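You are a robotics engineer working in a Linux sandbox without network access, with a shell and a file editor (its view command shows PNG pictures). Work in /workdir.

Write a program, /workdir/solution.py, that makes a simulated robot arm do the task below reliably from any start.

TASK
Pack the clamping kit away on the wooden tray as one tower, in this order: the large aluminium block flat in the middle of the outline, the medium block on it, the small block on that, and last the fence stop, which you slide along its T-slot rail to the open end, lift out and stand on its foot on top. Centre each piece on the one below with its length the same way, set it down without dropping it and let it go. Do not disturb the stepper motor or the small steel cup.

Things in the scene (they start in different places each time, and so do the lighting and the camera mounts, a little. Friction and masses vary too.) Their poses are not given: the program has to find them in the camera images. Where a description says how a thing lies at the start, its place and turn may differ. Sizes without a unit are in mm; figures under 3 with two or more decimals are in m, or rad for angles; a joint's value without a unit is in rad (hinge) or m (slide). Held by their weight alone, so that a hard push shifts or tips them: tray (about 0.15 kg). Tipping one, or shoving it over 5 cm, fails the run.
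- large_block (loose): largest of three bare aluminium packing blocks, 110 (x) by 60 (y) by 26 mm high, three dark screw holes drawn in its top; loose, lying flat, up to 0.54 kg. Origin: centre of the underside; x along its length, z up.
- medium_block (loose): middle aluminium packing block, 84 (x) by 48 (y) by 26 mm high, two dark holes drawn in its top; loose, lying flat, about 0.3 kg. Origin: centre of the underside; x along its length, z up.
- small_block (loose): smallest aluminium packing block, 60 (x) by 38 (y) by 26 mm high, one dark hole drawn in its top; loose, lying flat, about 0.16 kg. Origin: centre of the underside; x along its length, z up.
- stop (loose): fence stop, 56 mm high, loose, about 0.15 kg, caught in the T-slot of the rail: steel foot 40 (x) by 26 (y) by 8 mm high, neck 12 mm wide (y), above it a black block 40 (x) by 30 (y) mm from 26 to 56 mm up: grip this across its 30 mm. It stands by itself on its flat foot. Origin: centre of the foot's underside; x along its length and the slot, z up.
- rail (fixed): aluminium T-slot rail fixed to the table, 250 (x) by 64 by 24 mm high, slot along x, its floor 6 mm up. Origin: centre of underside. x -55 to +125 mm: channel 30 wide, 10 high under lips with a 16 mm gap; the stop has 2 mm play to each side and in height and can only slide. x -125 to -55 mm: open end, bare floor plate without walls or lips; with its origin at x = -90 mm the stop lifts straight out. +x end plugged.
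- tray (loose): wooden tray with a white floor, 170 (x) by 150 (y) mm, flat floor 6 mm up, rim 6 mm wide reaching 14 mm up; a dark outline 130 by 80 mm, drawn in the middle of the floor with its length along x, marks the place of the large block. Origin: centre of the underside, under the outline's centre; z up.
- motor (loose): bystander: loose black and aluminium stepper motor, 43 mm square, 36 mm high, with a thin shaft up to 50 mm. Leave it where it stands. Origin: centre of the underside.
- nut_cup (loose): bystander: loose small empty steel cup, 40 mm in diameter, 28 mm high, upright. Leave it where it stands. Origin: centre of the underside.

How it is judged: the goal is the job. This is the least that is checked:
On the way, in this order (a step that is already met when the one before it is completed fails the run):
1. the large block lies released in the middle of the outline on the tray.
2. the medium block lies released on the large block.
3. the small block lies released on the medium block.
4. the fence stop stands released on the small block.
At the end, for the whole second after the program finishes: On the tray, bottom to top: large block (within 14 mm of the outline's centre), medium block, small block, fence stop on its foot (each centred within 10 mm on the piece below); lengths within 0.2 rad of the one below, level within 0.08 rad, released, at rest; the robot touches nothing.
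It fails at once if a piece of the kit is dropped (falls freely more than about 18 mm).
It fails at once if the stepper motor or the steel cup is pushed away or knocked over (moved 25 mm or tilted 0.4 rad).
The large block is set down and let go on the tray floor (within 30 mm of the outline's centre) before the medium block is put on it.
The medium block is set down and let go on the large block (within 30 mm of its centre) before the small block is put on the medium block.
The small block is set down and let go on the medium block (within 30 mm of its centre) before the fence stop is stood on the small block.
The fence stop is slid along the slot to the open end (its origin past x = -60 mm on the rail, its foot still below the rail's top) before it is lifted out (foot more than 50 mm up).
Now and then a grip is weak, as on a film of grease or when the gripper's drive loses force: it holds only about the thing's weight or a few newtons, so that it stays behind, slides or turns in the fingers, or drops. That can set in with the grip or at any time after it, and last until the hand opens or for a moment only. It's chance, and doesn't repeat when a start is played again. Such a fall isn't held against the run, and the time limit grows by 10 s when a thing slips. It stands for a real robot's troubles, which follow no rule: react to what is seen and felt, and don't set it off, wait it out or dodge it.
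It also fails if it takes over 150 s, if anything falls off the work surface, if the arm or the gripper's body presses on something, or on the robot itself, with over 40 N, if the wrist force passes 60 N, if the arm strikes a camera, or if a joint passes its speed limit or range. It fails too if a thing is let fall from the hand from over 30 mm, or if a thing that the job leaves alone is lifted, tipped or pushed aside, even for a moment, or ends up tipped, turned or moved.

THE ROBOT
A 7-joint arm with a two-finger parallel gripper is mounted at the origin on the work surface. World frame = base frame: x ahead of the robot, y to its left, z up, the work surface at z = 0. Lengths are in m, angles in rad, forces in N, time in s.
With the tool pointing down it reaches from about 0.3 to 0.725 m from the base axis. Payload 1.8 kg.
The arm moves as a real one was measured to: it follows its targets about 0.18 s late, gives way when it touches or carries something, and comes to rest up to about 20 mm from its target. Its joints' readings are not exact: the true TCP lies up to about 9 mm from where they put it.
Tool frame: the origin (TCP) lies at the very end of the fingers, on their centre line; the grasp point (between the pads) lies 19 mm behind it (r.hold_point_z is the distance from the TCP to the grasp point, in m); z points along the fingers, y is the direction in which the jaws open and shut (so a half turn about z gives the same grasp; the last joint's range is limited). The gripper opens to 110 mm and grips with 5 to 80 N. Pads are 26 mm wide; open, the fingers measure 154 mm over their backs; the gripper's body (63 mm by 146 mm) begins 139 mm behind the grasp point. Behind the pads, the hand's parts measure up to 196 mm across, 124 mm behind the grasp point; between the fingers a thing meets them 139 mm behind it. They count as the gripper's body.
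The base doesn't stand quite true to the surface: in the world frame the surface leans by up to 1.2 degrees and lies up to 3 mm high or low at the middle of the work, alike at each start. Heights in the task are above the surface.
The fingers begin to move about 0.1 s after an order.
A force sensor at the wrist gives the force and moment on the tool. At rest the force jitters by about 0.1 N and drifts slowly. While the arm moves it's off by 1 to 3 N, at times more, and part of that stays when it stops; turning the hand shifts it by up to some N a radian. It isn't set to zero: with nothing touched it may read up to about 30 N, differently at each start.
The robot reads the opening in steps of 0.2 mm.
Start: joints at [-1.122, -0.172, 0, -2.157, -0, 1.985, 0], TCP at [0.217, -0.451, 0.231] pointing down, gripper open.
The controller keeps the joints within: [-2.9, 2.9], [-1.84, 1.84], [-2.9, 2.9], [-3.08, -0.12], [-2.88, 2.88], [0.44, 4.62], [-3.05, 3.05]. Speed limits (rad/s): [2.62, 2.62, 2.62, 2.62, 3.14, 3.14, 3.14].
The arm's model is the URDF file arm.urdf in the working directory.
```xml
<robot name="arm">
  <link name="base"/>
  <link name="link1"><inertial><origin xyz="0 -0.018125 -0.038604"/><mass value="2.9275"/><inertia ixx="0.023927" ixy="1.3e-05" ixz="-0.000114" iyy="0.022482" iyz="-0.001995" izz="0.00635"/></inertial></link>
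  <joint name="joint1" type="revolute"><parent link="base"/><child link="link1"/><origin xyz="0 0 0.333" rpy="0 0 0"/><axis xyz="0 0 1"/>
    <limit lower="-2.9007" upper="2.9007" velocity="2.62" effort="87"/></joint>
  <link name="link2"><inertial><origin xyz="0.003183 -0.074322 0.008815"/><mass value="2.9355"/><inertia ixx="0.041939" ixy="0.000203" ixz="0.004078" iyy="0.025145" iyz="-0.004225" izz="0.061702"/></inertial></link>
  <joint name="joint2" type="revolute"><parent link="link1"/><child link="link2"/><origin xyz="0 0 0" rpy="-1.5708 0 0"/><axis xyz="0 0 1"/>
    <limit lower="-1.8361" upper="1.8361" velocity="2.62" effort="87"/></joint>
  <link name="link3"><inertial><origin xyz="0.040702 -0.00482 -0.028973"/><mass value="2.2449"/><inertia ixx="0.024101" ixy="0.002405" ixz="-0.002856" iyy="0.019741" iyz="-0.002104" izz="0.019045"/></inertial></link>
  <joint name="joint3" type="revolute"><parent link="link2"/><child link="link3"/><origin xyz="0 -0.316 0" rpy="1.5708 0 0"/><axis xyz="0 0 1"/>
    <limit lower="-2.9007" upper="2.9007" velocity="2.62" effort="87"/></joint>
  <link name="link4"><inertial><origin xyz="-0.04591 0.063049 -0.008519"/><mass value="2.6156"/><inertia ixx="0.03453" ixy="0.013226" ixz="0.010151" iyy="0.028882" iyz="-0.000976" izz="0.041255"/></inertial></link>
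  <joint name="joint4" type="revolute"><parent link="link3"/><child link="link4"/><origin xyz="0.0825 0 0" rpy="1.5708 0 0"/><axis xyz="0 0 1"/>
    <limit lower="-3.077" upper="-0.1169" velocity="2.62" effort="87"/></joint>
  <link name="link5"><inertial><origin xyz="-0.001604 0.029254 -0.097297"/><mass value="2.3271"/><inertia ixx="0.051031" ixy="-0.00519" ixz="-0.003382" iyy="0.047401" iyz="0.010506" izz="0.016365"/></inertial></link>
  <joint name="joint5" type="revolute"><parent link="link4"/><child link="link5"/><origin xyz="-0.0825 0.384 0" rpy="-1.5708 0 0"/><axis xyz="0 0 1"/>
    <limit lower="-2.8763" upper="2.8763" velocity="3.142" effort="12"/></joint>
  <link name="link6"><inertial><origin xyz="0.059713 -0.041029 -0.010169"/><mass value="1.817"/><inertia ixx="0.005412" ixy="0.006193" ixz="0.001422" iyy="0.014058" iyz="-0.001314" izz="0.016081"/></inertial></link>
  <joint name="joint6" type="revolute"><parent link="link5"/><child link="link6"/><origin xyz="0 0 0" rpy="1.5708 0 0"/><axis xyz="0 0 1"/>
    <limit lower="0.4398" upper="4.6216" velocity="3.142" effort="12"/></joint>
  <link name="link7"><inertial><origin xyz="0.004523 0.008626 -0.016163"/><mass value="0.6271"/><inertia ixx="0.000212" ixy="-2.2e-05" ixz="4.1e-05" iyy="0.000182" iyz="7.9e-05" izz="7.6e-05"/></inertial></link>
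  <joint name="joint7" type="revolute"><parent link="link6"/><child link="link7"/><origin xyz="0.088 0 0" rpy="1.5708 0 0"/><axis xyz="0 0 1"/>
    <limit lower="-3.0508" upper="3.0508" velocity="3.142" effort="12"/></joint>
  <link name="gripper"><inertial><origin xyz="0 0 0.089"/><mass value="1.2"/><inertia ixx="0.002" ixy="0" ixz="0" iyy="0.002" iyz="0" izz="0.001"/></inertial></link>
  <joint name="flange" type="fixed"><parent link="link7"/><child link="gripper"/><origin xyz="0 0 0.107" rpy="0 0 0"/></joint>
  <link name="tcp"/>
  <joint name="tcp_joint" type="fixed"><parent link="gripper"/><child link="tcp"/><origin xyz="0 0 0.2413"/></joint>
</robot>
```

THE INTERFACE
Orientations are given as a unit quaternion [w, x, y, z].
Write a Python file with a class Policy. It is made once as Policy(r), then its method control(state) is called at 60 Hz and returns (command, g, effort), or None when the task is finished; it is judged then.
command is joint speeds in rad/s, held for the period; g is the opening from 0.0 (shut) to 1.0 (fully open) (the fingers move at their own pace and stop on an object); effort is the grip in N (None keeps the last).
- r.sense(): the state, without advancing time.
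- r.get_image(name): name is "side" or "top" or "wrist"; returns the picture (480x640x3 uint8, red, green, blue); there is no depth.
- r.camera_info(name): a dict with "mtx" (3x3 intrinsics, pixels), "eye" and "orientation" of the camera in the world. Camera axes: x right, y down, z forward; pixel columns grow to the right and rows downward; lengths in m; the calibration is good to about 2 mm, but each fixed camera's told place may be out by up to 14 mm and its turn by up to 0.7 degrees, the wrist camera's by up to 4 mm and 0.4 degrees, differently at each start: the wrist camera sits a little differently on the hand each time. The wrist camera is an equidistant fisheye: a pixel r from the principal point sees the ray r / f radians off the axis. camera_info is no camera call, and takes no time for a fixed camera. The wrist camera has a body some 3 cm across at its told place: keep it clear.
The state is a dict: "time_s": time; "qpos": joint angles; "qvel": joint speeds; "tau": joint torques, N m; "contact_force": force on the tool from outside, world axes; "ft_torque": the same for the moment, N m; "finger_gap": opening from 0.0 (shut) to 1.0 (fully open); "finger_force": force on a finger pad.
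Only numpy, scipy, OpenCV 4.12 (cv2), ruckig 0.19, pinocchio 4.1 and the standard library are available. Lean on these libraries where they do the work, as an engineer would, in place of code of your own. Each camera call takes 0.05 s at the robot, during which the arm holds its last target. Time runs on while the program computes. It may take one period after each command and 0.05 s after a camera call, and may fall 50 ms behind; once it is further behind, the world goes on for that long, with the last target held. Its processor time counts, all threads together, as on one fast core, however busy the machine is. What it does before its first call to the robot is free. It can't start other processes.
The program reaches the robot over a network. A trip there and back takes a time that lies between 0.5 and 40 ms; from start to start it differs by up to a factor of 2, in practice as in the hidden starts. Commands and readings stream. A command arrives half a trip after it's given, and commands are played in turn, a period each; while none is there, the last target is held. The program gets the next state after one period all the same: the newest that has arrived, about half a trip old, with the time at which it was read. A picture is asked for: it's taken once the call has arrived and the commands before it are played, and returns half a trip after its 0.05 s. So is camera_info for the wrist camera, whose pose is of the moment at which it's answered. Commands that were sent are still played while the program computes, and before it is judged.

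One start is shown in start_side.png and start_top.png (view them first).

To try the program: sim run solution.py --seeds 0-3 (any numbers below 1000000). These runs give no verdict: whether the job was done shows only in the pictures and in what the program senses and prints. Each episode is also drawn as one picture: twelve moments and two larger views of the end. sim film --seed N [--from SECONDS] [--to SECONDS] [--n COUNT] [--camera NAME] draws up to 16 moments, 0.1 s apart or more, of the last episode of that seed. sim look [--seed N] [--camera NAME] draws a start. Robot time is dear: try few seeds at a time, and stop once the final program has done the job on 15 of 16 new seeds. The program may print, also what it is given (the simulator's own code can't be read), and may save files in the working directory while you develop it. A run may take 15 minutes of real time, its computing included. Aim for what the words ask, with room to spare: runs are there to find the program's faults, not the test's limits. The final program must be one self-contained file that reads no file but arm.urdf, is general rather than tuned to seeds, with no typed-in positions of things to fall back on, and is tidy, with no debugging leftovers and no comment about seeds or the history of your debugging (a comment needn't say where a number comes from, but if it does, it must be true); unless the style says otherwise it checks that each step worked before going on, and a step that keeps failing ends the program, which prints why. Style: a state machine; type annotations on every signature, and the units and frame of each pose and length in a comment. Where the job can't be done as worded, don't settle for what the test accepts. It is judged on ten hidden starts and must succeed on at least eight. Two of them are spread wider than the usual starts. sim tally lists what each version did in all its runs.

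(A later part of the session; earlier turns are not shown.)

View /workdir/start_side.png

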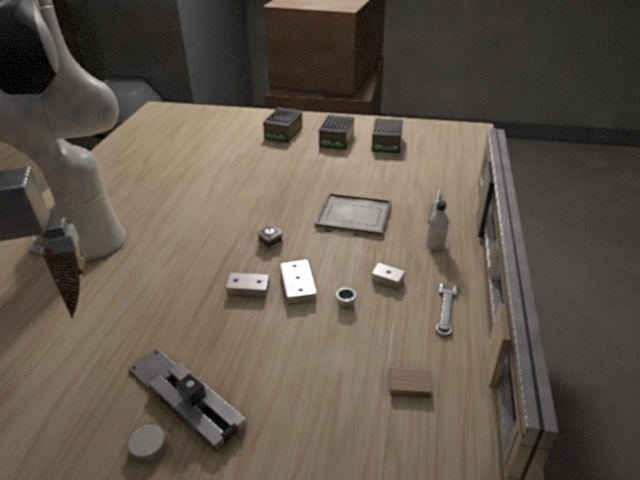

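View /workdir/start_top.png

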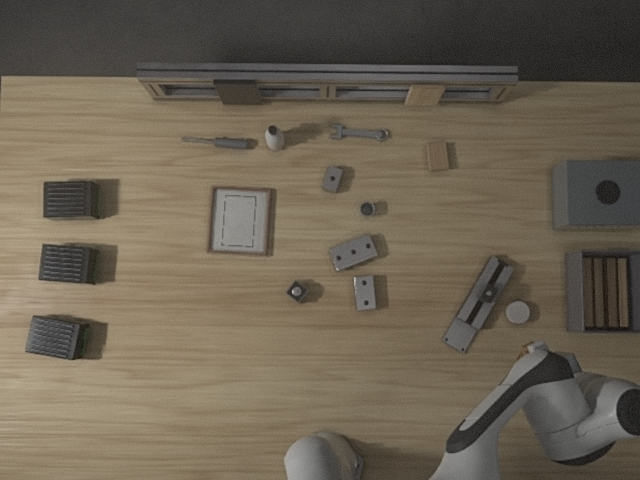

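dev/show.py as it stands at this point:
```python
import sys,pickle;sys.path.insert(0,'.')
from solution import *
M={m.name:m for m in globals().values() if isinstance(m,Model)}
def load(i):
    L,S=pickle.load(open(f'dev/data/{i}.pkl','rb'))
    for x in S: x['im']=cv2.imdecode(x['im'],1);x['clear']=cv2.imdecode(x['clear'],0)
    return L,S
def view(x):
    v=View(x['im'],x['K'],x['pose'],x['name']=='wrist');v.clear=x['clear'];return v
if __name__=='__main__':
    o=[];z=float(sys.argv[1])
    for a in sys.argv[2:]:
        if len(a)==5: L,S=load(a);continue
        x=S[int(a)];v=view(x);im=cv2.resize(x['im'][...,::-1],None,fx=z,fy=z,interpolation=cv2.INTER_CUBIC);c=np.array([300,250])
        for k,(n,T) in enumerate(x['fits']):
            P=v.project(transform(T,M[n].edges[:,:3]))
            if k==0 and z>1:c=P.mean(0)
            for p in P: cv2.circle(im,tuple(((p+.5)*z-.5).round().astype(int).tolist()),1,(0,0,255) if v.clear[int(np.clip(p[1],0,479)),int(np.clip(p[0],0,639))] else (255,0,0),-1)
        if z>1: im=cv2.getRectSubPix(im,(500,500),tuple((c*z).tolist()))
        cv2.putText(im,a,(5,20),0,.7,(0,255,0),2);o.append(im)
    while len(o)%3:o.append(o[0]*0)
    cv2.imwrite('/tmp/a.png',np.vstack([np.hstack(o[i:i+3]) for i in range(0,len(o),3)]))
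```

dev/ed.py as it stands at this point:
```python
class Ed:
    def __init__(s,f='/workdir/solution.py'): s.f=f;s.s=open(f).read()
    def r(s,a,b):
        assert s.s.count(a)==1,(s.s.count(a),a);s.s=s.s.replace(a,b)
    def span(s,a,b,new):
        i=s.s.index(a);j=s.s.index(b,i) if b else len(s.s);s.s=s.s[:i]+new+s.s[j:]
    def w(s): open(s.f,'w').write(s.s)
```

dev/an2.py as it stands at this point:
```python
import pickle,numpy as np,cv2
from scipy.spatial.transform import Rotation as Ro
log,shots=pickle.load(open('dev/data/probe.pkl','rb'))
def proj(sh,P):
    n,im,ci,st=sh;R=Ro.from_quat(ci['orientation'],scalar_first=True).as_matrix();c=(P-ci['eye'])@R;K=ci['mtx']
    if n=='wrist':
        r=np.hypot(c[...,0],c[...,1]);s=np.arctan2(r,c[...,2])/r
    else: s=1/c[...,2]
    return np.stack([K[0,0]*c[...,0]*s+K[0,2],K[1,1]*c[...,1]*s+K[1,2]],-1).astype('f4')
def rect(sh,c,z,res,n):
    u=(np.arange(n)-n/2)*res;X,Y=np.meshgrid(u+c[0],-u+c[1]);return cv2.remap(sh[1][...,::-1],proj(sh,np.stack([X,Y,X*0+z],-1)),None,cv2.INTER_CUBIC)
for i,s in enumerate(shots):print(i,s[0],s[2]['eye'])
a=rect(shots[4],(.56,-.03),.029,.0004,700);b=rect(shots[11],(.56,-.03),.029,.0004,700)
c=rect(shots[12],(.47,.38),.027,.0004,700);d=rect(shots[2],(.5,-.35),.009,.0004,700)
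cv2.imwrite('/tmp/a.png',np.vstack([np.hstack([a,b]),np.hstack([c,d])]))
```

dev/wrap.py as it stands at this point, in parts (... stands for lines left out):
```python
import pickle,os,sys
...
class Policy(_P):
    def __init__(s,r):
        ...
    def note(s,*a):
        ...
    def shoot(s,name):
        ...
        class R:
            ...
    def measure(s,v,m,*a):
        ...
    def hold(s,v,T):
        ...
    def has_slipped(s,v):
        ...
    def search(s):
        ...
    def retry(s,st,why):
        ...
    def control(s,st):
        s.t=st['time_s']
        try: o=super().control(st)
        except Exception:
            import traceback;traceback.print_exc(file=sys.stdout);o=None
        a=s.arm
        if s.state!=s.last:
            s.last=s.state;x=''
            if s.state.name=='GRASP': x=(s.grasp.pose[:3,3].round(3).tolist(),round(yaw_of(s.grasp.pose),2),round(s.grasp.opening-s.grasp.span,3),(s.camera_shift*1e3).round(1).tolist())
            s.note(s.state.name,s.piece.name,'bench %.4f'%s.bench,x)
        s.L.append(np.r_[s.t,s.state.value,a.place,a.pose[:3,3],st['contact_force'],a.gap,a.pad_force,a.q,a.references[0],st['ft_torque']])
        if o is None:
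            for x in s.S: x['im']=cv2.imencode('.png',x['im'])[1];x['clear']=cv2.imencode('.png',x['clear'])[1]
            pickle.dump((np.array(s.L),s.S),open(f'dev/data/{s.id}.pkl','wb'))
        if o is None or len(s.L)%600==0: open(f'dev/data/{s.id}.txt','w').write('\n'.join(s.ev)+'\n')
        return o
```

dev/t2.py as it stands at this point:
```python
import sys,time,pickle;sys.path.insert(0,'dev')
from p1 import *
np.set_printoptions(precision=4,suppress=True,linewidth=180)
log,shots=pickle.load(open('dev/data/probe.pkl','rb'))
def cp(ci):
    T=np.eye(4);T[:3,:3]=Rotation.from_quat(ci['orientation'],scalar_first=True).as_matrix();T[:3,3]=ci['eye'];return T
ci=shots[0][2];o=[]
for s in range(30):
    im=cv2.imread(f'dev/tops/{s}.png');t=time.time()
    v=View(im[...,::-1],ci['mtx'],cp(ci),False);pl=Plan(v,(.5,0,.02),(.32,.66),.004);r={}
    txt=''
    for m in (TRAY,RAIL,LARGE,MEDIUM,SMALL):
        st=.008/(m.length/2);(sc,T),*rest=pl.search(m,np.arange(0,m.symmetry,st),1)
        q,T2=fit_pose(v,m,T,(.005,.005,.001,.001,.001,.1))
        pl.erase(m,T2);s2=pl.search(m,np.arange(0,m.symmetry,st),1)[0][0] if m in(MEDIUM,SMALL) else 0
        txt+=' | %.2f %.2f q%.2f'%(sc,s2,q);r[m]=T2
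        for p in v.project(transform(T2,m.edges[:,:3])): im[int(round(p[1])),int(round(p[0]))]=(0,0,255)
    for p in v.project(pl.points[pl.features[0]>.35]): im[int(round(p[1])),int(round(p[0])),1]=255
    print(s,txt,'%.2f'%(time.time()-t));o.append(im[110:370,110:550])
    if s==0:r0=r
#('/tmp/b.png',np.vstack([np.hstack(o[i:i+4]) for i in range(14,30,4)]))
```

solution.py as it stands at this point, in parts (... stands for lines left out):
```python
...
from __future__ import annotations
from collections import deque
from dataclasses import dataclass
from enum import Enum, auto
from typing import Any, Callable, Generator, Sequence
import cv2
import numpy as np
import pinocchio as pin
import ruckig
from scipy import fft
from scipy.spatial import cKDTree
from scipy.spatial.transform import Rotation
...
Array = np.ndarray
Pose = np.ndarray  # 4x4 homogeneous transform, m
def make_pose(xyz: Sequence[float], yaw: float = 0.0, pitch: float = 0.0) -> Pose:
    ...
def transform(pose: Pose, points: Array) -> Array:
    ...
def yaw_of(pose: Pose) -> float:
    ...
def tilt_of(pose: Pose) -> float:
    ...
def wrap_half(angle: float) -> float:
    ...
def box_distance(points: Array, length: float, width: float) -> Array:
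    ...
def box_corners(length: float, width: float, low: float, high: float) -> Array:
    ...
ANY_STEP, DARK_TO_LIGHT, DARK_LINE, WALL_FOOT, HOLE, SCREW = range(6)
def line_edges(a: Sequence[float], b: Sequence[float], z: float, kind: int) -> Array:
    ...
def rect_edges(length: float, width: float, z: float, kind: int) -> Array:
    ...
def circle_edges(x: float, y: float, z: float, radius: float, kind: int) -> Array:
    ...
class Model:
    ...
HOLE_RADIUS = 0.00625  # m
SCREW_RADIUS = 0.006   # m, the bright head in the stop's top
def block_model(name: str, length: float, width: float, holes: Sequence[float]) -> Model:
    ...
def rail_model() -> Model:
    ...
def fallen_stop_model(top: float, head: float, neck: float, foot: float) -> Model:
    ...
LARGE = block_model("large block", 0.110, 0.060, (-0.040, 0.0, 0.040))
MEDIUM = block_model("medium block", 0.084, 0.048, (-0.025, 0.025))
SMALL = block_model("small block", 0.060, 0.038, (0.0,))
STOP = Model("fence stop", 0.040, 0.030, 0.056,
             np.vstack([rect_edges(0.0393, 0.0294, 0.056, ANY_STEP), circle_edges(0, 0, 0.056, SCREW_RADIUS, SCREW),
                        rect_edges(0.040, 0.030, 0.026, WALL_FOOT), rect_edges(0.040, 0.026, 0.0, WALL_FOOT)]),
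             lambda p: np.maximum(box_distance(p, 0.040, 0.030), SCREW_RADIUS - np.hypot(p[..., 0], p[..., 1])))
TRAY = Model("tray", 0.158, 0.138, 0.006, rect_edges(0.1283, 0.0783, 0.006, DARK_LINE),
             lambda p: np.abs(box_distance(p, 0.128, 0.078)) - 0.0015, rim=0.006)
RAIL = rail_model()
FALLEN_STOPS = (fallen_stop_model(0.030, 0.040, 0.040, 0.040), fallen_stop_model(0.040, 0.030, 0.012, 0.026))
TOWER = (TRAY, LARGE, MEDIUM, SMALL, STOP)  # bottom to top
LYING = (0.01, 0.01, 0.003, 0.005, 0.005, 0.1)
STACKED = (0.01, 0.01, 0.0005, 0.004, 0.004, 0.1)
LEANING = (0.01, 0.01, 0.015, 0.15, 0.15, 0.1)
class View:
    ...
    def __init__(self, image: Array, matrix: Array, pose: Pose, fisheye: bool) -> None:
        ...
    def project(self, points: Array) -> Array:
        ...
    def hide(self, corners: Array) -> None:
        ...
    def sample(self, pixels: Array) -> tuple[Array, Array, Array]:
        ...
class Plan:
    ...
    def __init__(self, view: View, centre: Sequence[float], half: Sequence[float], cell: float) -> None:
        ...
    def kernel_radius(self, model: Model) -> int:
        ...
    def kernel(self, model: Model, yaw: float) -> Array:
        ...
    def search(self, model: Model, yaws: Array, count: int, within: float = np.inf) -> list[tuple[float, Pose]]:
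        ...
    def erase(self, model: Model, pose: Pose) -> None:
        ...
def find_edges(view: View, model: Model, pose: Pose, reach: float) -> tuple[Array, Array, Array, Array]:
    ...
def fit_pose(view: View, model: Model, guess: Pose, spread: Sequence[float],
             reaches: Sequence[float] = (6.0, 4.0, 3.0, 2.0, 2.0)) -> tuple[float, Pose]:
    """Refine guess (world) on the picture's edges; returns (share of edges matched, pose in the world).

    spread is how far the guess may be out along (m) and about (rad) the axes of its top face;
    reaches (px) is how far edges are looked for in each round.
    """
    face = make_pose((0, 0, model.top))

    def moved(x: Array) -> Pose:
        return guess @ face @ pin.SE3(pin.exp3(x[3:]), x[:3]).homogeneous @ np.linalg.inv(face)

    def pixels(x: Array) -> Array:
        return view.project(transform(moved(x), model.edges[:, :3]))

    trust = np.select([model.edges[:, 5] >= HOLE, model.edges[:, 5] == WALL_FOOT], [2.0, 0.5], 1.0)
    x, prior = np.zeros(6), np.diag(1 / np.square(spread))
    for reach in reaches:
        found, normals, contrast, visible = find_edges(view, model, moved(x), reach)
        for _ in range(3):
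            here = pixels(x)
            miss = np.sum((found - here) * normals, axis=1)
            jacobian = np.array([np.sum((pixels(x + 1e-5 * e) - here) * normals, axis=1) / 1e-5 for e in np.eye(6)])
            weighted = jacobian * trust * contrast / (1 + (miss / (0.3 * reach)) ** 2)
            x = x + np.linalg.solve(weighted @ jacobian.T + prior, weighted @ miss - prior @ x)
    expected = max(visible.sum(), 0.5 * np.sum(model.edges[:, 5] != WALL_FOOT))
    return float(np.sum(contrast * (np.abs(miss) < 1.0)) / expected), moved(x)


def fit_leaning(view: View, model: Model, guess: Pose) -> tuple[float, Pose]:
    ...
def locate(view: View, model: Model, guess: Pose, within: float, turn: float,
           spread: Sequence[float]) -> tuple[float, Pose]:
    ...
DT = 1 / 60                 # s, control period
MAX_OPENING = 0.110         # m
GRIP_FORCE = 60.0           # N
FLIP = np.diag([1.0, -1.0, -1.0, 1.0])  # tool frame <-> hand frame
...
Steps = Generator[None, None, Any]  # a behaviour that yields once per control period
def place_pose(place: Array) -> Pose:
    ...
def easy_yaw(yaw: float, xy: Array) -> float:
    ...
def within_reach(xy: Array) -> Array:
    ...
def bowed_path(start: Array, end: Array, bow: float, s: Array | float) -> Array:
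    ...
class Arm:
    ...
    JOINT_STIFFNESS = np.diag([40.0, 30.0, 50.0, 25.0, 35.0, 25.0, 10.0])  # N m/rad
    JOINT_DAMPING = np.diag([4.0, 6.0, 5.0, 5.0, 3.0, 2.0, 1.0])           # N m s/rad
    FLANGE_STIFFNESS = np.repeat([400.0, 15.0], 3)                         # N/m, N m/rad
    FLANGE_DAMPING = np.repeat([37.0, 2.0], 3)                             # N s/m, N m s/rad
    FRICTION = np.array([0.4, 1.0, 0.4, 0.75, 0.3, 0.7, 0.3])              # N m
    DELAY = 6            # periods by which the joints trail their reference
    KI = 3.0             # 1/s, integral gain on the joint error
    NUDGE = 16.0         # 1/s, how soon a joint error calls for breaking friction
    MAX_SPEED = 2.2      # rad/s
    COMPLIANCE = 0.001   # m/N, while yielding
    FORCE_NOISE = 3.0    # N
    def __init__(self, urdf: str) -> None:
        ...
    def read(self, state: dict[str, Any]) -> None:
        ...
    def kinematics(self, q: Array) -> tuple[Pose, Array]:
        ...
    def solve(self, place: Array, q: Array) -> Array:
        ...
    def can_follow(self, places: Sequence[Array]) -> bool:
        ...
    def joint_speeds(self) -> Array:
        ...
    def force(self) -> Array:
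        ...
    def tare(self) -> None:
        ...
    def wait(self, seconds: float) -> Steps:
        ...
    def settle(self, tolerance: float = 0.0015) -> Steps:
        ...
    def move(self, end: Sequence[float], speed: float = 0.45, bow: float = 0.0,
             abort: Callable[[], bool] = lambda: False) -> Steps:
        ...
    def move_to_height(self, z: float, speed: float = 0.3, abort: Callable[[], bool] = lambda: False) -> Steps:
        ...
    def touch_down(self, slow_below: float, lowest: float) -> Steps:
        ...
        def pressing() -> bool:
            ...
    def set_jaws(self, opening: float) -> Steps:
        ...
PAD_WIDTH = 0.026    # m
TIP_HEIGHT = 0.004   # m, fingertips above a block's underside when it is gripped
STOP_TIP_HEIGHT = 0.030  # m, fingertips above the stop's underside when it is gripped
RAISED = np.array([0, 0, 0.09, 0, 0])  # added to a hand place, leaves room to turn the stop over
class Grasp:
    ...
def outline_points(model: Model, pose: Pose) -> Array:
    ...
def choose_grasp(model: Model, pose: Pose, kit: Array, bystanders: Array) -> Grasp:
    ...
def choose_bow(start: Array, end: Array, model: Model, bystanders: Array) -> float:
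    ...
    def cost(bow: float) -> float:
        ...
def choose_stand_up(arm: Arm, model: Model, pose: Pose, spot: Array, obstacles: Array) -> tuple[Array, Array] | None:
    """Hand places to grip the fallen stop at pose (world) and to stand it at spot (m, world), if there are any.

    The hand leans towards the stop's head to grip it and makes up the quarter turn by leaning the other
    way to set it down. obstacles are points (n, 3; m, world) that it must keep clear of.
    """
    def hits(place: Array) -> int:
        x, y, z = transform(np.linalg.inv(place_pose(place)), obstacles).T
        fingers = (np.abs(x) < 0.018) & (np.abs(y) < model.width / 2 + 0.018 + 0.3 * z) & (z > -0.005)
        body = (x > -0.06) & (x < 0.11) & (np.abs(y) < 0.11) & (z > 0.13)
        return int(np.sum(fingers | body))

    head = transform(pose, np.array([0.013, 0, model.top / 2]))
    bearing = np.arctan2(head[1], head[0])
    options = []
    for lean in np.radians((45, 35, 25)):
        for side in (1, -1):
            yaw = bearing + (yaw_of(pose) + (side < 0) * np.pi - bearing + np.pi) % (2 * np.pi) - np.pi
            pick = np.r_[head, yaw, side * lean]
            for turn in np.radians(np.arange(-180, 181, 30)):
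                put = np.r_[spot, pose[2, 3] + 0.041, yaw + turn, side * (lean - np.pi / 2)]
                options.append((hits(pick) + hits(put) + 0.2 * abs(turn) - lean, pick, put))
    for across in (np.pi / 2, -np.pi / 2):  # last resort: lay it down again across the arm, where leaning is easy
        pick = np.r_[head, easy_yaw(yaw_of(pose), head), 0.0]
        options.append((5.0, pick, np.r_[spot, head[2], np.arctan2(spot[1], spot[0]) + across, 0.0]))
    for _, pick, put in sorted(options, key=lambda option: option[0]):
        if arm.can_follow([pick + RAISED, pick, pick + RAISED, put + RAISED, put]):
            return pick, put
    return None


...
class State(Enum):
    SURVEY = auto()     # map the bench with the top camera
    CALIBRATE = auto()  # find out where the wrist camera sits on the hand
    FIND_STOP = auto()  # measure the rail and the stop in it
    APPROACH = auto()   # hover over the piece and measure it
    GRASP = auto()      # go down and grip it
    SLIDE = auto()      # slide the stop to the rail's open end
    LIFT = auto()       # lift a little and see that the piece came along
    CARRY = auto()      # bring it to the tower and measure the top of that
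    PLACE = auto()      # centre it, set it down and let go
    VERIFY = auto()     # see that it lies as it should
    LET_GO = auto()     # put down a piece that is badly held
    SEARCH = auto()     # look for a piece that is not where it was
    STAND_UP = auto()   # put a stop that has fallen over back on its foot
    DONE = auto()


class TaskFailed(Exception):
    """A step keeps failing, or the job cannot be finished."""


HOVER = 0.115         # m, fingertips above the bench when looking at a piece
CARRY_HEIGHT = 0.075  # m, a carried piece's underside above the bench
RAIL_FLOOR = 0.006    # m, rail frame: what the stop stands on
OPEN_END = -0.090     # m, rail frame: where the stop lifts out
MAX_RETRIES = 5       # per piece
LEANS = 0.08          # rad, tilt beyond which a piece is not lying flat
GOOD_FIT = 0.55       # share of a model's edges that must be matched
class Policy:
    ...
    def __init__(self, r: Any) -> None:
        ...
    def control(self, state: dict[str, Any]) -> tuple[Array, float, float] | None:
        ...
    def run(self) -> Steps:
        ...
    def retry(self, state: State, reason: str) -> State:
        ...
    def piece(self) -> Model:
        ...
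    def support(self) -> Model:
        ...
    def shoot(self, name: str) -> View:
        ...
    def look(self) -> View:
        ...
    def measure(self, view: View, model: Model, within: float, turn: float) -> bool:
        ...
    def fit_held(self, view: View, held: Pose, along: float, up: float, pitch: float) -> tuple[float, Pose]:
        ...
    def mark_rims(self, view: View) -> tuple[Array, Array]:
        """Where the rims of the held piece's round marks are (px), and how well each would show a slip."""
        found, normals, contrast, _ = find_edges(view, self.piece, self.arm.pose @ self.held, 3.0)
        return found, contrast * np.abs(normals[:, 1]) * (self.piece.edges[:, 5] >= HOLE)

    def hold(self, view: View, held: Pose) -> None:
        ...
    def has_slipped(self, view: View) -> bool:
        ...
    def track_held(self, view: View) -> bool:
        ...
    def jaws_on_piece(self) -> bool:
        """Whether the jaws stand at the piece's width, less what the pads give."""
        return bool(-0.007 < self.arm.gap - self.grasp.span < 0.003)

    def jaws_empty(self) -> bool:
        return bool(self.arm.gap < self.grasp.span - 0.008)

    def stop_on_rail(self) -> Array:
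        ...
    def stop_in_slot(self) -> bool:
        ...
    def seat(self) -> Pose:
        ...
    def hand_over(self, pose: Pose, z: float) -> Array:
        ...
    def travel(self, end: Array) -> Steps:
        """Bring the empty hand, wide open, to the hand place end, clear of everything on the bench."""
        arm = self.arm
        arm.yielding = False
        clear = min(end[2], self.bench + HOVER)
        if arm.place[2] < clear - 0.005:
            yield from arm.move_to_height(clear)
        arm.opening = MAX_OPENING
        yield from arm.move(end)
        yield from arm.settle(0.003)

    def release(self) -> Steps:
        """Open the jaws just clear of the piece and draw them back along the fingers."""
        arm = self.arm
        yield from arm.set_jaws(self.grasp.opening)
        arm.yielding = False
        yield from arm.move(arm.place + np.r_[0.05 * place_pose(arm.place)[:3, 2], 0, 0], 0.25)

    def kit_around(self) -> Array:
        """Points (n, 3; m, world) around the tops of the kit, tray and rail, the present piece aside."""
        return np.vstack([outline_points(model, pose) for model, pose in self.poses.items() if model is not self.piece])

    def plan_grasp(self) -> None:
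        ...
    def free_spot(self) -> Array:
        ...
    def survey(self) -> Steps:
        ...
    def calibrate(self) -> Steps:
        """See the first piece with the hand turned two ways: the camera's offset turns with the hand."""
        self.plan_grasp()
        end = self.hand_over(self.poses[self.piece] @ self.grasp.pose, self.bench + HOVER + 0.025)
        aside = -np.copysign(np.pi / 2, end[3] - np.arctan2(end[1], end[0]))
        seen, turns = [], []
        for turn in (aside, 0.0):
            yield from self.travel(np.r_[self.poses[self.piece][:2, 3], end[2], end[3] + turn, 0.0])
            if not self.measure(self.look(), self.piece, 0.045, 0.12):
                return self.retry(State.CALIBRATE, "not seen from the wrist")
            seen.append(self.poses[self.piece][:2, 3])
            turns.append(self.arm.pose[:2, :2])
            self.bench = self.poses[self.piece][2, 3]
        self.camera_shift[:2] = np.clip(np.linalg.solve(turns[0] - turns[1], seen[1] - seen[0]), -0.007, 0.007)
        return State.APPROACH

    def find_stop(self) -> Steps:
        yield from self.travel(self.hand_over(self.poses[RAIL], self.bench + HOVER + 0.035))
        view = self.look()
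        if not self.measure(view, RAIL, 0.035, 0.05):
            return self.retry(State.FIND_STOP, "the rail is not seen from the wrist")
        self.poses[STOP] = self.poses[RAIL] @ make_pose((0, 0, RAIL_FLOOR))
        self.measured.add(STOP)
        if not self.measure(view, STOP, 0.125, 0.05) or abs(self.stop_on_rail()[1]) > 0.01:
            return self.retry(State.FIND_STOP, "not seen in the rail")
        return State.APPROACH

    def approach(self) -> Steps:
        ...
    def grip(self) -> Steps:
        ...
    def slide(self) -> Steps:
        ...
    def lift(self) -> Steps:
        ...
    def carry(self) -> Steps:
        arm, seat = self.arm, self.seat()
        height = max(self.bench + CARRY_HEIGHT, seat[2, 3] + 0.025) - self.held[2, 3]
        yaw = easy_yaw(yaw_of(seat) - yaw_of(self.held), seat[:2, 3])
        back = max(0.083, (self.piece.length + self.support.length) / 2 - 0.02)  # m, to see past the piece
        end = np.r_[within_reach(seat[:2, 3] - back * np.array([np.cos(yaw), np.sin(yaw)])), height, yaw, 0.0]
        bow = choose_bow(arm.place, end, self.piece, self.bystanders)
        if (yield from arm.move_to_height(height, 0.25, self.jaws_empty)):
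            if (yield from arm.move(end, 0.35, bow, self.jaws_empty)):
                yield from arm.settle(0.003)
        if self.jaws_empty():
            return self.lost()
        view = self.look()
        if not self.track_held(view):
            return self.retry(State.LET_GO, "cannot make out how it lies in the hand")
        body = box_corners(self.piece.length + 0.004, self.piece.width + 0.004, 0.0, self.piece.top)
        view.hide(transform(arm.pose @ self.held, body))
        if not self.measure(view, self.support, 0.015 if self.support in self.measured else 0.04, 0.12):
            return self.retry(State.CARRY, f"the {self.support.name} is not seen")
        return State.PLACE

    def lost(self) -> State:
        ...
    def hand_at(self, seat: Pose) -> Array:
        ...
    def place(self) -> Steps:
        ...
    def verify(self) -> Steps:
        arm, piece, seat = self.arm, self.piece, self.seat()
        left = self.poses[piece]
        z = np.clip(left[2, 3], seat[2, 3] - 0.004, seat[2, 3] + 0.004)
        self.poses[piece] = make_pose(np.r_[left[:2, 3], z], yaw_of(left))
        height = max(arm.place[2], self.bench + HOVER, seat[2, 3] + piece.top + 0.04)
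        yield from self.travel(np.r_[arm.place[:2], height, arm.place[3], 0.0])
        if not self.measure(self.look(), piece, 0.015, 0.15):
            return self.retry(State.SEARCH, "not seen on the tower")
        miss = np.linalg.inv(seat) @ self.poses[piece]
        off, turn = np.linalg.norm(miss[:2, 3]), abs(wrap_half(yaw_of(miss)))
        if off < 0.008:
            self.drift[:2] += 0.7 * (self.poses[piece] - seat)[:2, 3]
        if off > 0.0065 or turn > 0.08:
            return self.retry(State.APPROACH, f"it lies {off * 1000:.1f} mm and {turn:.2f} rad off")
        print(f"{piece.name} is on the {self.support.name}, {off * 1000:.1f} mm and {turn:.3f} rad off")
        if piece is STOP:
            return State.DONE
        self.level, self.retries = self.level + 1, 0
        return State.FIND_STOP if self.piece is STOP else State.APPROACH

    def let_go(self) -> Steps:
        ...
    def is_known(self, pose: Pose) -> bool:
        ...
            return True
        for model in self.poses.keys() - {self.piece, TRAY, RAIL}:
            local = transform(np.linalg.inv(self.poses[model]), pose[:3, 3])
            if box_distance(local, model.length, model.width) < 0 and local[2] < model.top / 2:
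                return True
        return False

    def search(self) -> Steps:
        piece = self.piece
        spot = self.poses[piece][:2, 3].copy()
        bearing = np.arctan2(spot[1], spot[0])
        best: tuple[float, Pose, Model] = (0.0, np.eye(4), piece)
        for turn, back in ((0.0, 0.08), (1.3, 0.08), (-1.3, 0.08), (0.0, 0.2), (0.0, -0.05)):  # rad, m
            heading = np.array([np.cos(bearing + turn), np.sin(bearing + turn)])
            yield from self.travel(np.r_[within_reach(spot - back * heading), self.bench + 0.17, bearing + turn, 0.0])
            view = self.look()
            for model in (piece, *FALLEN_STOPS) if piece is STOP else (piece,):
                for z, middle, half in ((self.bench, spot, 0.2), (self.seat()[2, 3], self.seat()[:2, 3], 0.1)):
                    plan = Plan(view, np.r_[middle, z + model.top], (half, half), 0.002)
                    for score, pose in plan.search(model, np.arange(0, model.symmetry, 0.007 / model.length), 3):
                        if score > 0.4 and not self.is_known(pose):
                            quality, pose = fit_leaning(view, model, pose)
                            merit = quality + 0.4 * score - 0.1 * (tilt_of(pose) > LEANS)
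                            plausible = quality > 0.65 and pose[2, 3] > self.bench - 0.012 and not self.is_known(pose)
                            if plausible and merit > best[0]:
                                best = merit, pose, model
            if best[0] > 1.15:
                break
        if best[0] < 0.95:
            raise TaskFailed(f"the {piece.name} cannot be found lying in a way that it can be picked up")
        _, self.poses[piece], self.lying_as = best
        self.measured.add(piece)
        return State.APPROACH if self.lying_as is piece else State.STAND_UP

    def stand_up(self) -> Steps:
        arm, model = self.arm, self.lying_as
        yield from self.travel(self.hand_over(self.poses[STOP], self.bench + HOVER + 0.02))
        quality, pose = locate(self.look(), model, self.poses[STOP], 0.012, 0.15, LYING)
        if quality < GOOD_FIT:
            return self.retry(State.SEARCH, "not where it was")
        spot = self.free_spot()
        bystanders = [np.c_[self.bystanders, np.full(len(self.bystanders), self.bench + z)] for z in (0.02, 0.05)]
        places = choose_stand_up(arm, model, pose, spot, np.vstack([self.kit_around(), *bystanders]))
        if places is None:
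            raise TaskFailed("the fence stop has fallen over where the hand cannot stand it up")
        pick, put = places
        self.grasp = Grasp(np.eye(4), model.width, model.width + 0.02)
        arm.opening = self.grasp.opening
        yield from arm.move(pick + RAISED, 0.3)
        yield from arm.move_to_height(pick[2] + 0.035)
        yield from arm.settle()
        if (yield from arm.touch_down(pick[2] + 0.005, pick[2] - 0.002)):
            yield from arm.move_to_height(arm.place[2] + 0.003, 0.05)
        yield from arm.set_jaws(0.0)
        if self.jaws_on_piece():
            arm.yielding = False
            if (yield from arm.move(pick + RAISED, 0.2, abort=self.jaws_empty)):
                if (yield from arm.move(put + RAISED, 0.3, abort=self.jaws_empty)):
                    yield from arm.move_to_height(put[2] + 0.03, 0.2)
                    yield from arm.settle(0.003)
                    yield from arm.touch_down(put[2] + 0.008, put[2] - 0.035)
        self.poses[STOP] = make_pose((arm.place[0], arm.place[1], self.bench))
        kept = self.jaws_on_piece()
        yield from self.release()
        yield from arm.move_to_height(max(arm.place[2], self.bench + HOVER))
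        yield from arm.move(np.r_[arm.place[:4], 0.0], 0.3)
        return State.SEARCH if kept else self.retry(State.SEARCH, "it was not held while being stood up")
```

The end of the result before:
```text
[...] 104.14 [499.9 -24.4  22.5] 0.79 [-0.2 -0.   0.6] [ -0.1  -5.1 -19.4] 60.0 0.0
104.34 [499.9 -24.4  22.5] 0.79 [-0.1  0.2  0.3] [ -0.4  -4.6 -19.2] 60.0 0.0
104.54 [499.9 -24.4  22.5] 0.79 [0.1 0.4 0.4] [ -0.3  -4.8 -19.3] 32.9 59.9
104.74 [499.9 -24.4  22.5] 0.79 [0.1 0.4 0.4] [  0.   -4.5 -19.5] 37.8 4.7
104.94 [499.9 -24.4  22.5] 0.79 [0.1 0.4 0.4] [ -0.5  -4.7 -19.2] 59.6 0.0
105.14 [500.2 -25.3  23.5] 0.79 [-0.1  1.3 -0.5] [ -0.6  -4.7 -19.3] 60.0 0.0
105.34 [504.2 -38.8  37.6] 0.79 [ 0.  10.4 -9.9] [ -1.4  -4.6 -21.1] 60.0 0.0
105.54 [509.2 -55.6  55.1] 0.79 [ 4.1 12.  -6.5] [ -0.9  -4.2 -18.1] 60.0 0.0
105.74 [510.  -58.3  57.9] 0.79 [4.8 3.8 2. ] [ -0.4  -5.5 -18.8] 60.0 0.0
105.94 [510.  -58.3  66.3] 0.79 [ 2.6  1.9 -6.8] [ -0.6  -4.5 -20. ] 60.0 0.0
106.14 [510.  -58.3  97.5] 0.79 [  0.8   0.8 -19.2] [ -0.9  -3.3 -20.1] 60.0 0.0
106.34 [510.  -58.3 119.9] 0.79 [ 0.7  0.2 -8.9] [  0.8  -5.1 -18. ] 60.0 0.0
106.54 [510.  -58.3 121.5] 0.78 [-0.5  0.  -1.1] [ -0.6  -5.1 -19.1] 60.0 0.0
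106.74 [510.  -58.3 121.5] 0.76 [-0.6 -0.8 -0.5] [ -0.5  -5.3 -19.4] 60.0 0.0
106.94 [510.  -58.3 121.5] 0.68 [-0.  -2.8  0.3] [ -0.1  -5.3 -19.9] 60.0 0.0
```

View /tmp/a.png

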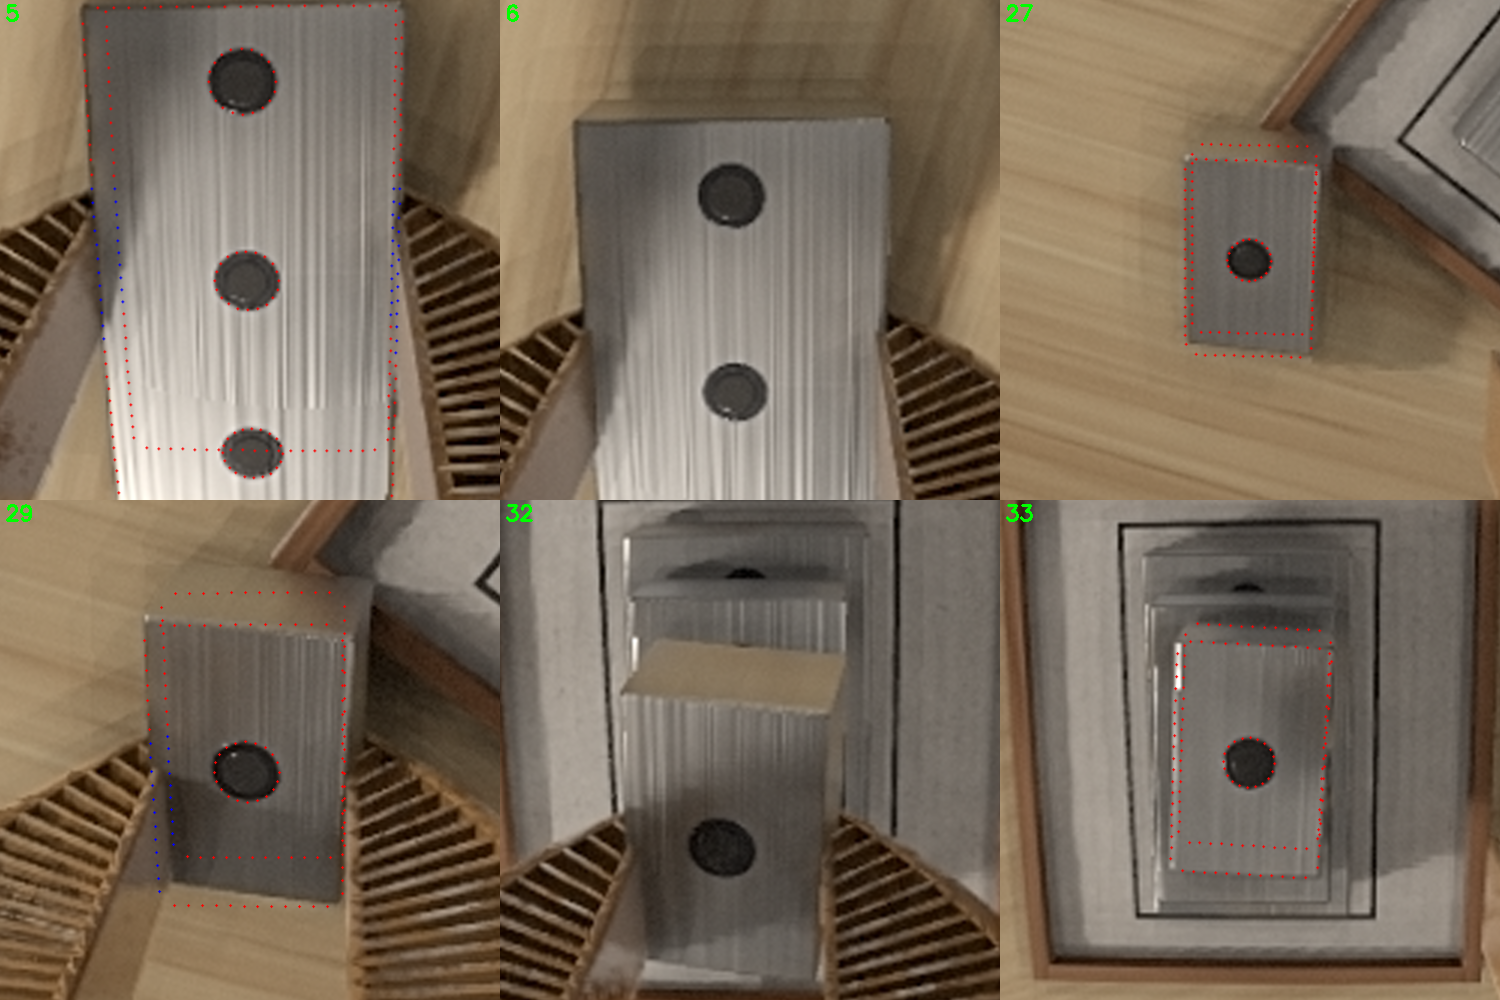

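```bash
cd /workdir; python3 - <<'E'
import sys,pickle;sys.path.insert(0,'dev');sys.path.insert(0,'.')
from show import *
log,shots=pickle.load(open('dev/data/probe.pkl','rb'))
_,im,ci,st=shots[1];T=np.eye(4);T[:3,:3]=Rotation.from_quat(ci['orientation'],scalar_first=True).as_matrix();T[:3,3]=ci['eye']
_,im0,c0,st=shots[0];T0=np.eye(4);T0[:3,:3]=Rotation.from_quat(c0['orientation'],scalar_first=True).as_matrix();T0[:3,3]=c0['eye']
v=View(im,ci['mtx'],T,False);d=T0[:3,:3]@np.linalg.inv(c0['mtx'])@[277,125,1]
o=cv2.resize(im[...,::-1],None,fx=4,fy=4,interpolation=cv2.INTER_CUBIC)
for z in(0.06,.08,.1,.12,.14,.16):
    P=T0[:3,3]+d*(z-T0[2,3])/d[2];p=(v.project(P)*4).astype(int);print(P);cv2.circle(o,tuple(p.tolist()),3,(0,0,255),-1);cv2.putText(o,str(z),(int(p[0])+50,int(p[1])),0,.5,(0,0,255))
cv2.imwrite('/tmp/a.png',o[p[1]-100:p[1]+400,p[0]-250:p[0]+250])
E
```

View /tmp/a.png

```text
[0.86318393 0.11000103 0.06      ]
[0.85644119 0.10837983 0.08      ]
[0.84969845 0.10675863 0.1       ]
[0.84295571 0.10513743 0.12      ]
[0.83621297 0.10351623 0.14      ]
[0.82947022 0.10189503 0.16      ]
```

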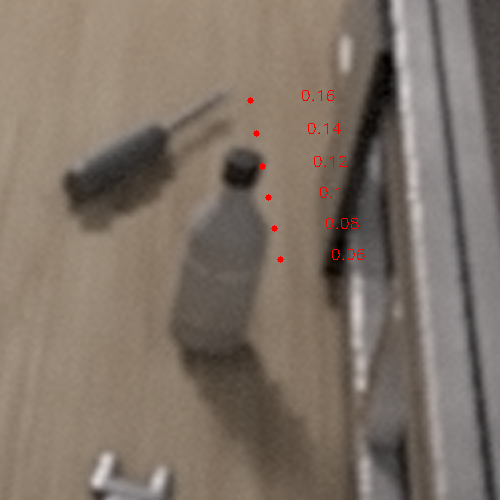

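```bash
cd /workdir; python3 - <<'E'
import sys;sys.path.insert(0,'dev')
from ed import Ed
e=Ed()
e.r("HOVER = 0.115         # m, fingertips above the bench when looking at a piece","HOVER = 0.135         # m, fingertips above the bench when looking and travelling, clear of all on it")
e.r("self.bench + HOVER + 0.025)","self.bench + HOVER + 0.005)");e.r("HOVER + 0.035","HOVER + 0.015");e.r("self.bench + HOVER + 0.02))","self.bench + HOVER))")
e.r("""    expected = max(visible.sum(), 0.5 * np.sum(model.edges[:, 5] != WALL_FOOT))
    return float(np.sum(contrast * (np.abs(miss) < 1.0)) / expected), moved(x)""","""    expected = max(trust @ visible, 0.5 * trust @ (model.edges[:, 5] != WALL_FOOT))
    return float(trust @ (contrast * (np.abs(miss) < 1.0)) / expected), moved(x)""")
e.r('''"""Where the rims of the held piece's round marks are (px), and how well each would show a slip."""''','''"""Where the held piece's edges are (px), and how well each would show a slip: round marks best."""''')
e.r("""        return found, contrast * np.abs(normals[:, 1]) * (self.piece.edges[:, 5] >= HOLE)""","""        kind = self.piece.edges[:, 5]
        return found, contrast * np.abs(normals[:, 1]) * np.select([kind >= HOLE, kind == ANY_STEP], [1.0, 0.15])""")
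e.s=e.s.replace("mark_rims","held_edges").replace("held_rims","held_look")
e.r("-0.007 < self.arm.gap","-0.011 < self.arm.gap")
e.r("        return bool(self.arm.gap < self.grasp.span - 0.008)","        return bool(self.arm.gap < self.grasp.span / 2)")
e.r("np.array([0.013, 0, model.top / 2])","np.array([0.009, 0, model.top / 2])");e.r("pose[2, 3] + 0.041","pose[2, 3] + 0.037")
e.r("""        if off < 0.008:
            self.drift[:2] += 0.7 * (self.poses[piece] - seat)[:2, 3]""","""        self.drift[:2] += min(0.7, 0.003 / max(off, 1e-6)) * (self.poses[piece] - seat)[:2, 3]""")
e.r("""        if not self.measure(view, self.support, 0.015 if self.support in self.measured else 0.04, 0.12):""","""        within = 0.015 if self.support in self.measured and not self.retries else 0.04
        if not self.measure(view, self.support, within, 0.12 + 0.05 * self.retries):""")
e.r("""        back = max(0.083, (self.piece.length + self.support.length) / 2 - 0.02)  # m, to see past the piece
""","""        back = max(0.083, (self.piece.length + self.support.length) / 2 - 0.02)  # m, to see past the piece
        height += 0.015 * (self.retries % 3)  # a second try sees it in another light
""")
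e.span("    def search(self) -> Steps","    def stand_up",'''    def best_match(self, view: View, spot: Array) -> tuple[float, Pose, Model]:
        """The likeliest sighting of the piece near spot (m, world), as (merit, pose in the world, how it lies)."""
        seat = self.seat()[:3, 3]
        layers = (((*spot, self.bench), 0.2), ((*spot, self.bench + LARGE.top), 0.15), (seat, 0.1))  # middle, reach: m
        best: tuple[float, Pose, Model] = (0.0, np.eye(4), self.piece)
        for model in (STOP, *FALLEN_STOPS) if self.piece is STOP else (self.piece,):
            for middle, half in layers:
                plan = Plan(view, np.add(middle, (0, 0, model.top)), (half, half), 0.002)
                for score, guess in plan.search(model, np.arange(0, model.symmetry, 0.007 / model.length), 3):
                    if score < 0.4 or self.is_known(guess):
                        continue
                    quality, pose = fit_leaning(view, model, guess)
                    merit = quality + 0.4 * score - 0.1 * (tilt_of(pose) > LEANS)
                    if merit > best[0] and quality > 0.65 and pose[2, 3] > self.bench - 0.012:
                        best = merit, pose, model
        return best

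    def search(self) -> Steps:
        piece = self.piece
        spot = self.poses[piece][:2, 3]
        bearing = np.arctan2(spot[1], spot[0])
        best: tuple[float, Pose, Model] = (0.0, np.eye(4), piece)
        for turn, back in ((0.0, 0.08), (1.3, 0.08), (-1.3, 0.08), (0.0, 0.2), (0.0, -0.05)):  # rad, m
            heading = np.array([np.cos(bearing + turn), np.sin(bearing + turn)])
            yield from self.travel(np.r_[within_reach(spot - back * heading), self.bench + 0.17, bearing + turn, 0.0])
            best = max(best, self.best_match(self.look(), spot), key=lambda match: match[0])
            if best[0] > 1.15:
                break
        if best[0] < 0.95:
            raise TaskFailed(f"the {piece.name} cannot be found lying in a way that it can be picked up")
        _, self.poses[piece], self.lying_as = best
        self.measured.add(piece)
        return State.APPROACH if self.lying_as is piece else State.STAND_UP

''')
e.r("""        if self.jaws_on_piece():
            arm.yielding = False
            if (yield from arm.move(pick + RAISED, 0.2, abort=self.jaws_empty)):
                if (yield from arm.move(put + RAISED, 0.3, abort=self.jaws_empty)):
                    yield from arm.move_to_height(put[2] + 0.03, 0.2)
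                    yield from arm.settle(0.003)
                    yield from arm.touch_down(put[2] + 0.008, put[2] - 0.035)
        self.poses[STOP] = make_pose((arm.place[0], arm.place[1], self.bench))
        kept = self.jaws_on_piece()
""","""        arm.yielding = False
        kept = self.jaws_on_piece()
        for place in (pick + RAISED, put + RAISED, put + RAISED / 3):
            kept = kept and (yield from arm.move(place, 0.3, abort=self.jaws_empty))
        if kept:
            yield from arm.settle(0.003)
            yield from arm.touch_down(put[2] + 0.008, put[2] - 0.035)
        self.poses[STOP] = make_pose((arm.place[0], arm.place[1], self.bench))
""")
e.r("""        if (yield from arm.move_to_height(height, 0.25, self.jaws_empty)):
            if (yield from arm.move(end, 0.35, bow, self.jaws_empty)):
                yield from arm.settle(0.003)
""","""        raised = yield from arm.move_to_height(height, 0.25, self.jaws_empty)
        if raised and (yield from arm.move(end, 0.35, bow, self.jaws_empty)):
            yield from arm.settle(0.003)
""")
e.w()
e=Ed('/workdir/dev/wrap.py')
e.s=e.s.replace("mark_rims","held_edges").replace("held_rims","held_look")
e.r("            s.note(s.state.name,s.piece","            if s.state.name in('SLIDE','DONE'): s.shoot('top')\n            s.note(s.state.name,s.piece");e.w()
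E
for s in $(seq 30 89); do f=$(sim look --seed $s --camera top | sed 's/picture: //'); mv $f dev/tops/$s.png; done
cat > dev/t3.py <<'E'
import sys,pickle;sys.path.insert(0,'dev');sys.path.insert(0,'.')
from show import *
ci=pickle.load(open('dev/data/probe.pkl','rb'))[1][0][2];o=[]
for s in range(90):
    im=cv2.imread(f'dev/tops/{s}.png')
    class R: get_image=staticmethod(lambda n:im[...,::-1]);camera_info=staticmethod(lambda n:ci)
    p=Policy(R)
    try: list(p.survey())
    except TaskFailed as f: print(s,f);continue
    v=p.shoot('top');txt='';rooms=[]
    for m,T in p.poses.items():
        for x in v.project(transform(T,m.edges[m.edges[:,5]!=3,:3])): im[int(round(x[1])),int(round(x[0]))]=(0,0,255)
    rad={m.name[0]:round(float(np.hypot(*T[:2,3])),2) for m,T in p.poses.items()};ry=yaw_of(p.poses[RAIL])-np.arctan2(p.poses[RAIL][1,3],p.poses[RAIL][0,3])
    for lv in(1,2,3):
        p.level=lv;p.plan_grasp();g=p.grasp;H=p.poses[p.piece]@g.pose;r=[]
        for pts in(p.kit_around()[:,:2],p.bystanders):
            l=np.abs(transform(np.linalg.inv(H),np.c_[pts,pts[:,0]*0])[:,:2]);r.append(box_distance(l-(0,g.opening/2+.005),.026,.01).min()*1e3)
        for sd in(-1,1): cv2.polylines(im,[v.project(transform(H,np.array([(-.013,sd*g.opening/2,.02),(.013,sd*g.opening/2,.02),(.013,sd*(g.opening/2+.01),.02),(-.013,sd*(g.opening/2+.01),.02)]))).round().astype('i4')],True,(0,255,0))
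        txt+=' | sh %.0f turn %.0f play %.1f kit %.0f by %.0f'%(np.hypot(*g.pose[:2,3])*1e3,yaw_of(g.pose),(g.opening-g.span)*500,*r);rooms+=r
        del p.poses[p.piece]
    if min(rooms)<7 or max(rad.values())>.72 or rad['t']<.45: print(s,txt,rad,'%.1f'%ry)
    cv2.putText(im,str(s),(125,130),0,.6,(0,255,255));o.append((min(rooms),im[110:370,110:550]))
o.sort(key=lambda x:x[0]);o=[x[1] for x in o]
cv2.imwrite('/tmp/b.png',np.vstack([np.hstack(o[i:i+4]) for i in range(0,16,4)]))
E
python3 dev/t3.py
```

View /tmp/b.png

```text
33  | sh 0 turn 0 play 10.0 kit 156 by 45 | sh 0 turn 0 play 10.0 kit 79 by 50 | sh 10 turn 0 play 7.0 kit 238 by 15 {'t': 0.58, 'r': 0.62, 'l': 0.74, 'm': 0.54, 's': 0.51} 0.1
36  | sh 0 turn 0 play 10.0 kit 136 by 64 | sh 0 turn 0 play 10.0 kit 79 by 57 | sh 0 turn 0 play 10.0 kit 171 by 139 {'t': 0.71, 'r': 0.73, 'l': 0.46, 'm': 0.68, 's': 0.66} -0.8
46  | sh 0 turn 0 play 10.0 kit 29 by 65 | sh 0 turn 0 play 10.0 kit 78 by 88 | sh 0 turn 0 play 10.0 kit 61 by 48 {'t': 0.67, 'r': 0.67, 'l': 0.6, 'm': 0.5, 's': 0.74} -0.6
73  | sh 0 turn 0 play 10.0 kit 114 by 81 | sh 0 turn 0 play 10.0 kit 104 by 23 | sh 5 turn 0 play 10.0 kit 123 by 14 {'t': 0.69, 'r': 0.65, 'l': 0.74, 'm': 0.54, 's': 0.48} 1.0
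76  | sh 0 turn 0 play 10.0 kit 90 by 56 | sh 0 turn 0 play 10.0 kit 116 by 109 | sh 0 turn 0 play 7.0 kit 171 by 16 {'t': 0.65, 'r': 0.71, 'l': 0.58, 'm': 0.68, 's': 0.73} -0.0
84  | sh 0 turn 0 play 10.0 kit 61 by 59 | sh 0 turn 0 play 10.0 kit 101 by 57 | sh 0 turn 0 play 10.0 kit 69 by 122 {'t': 0.65, 'r': 0.67, 'l': 0.54, 'm': 0.74, 's': 0.64} -0.3
```

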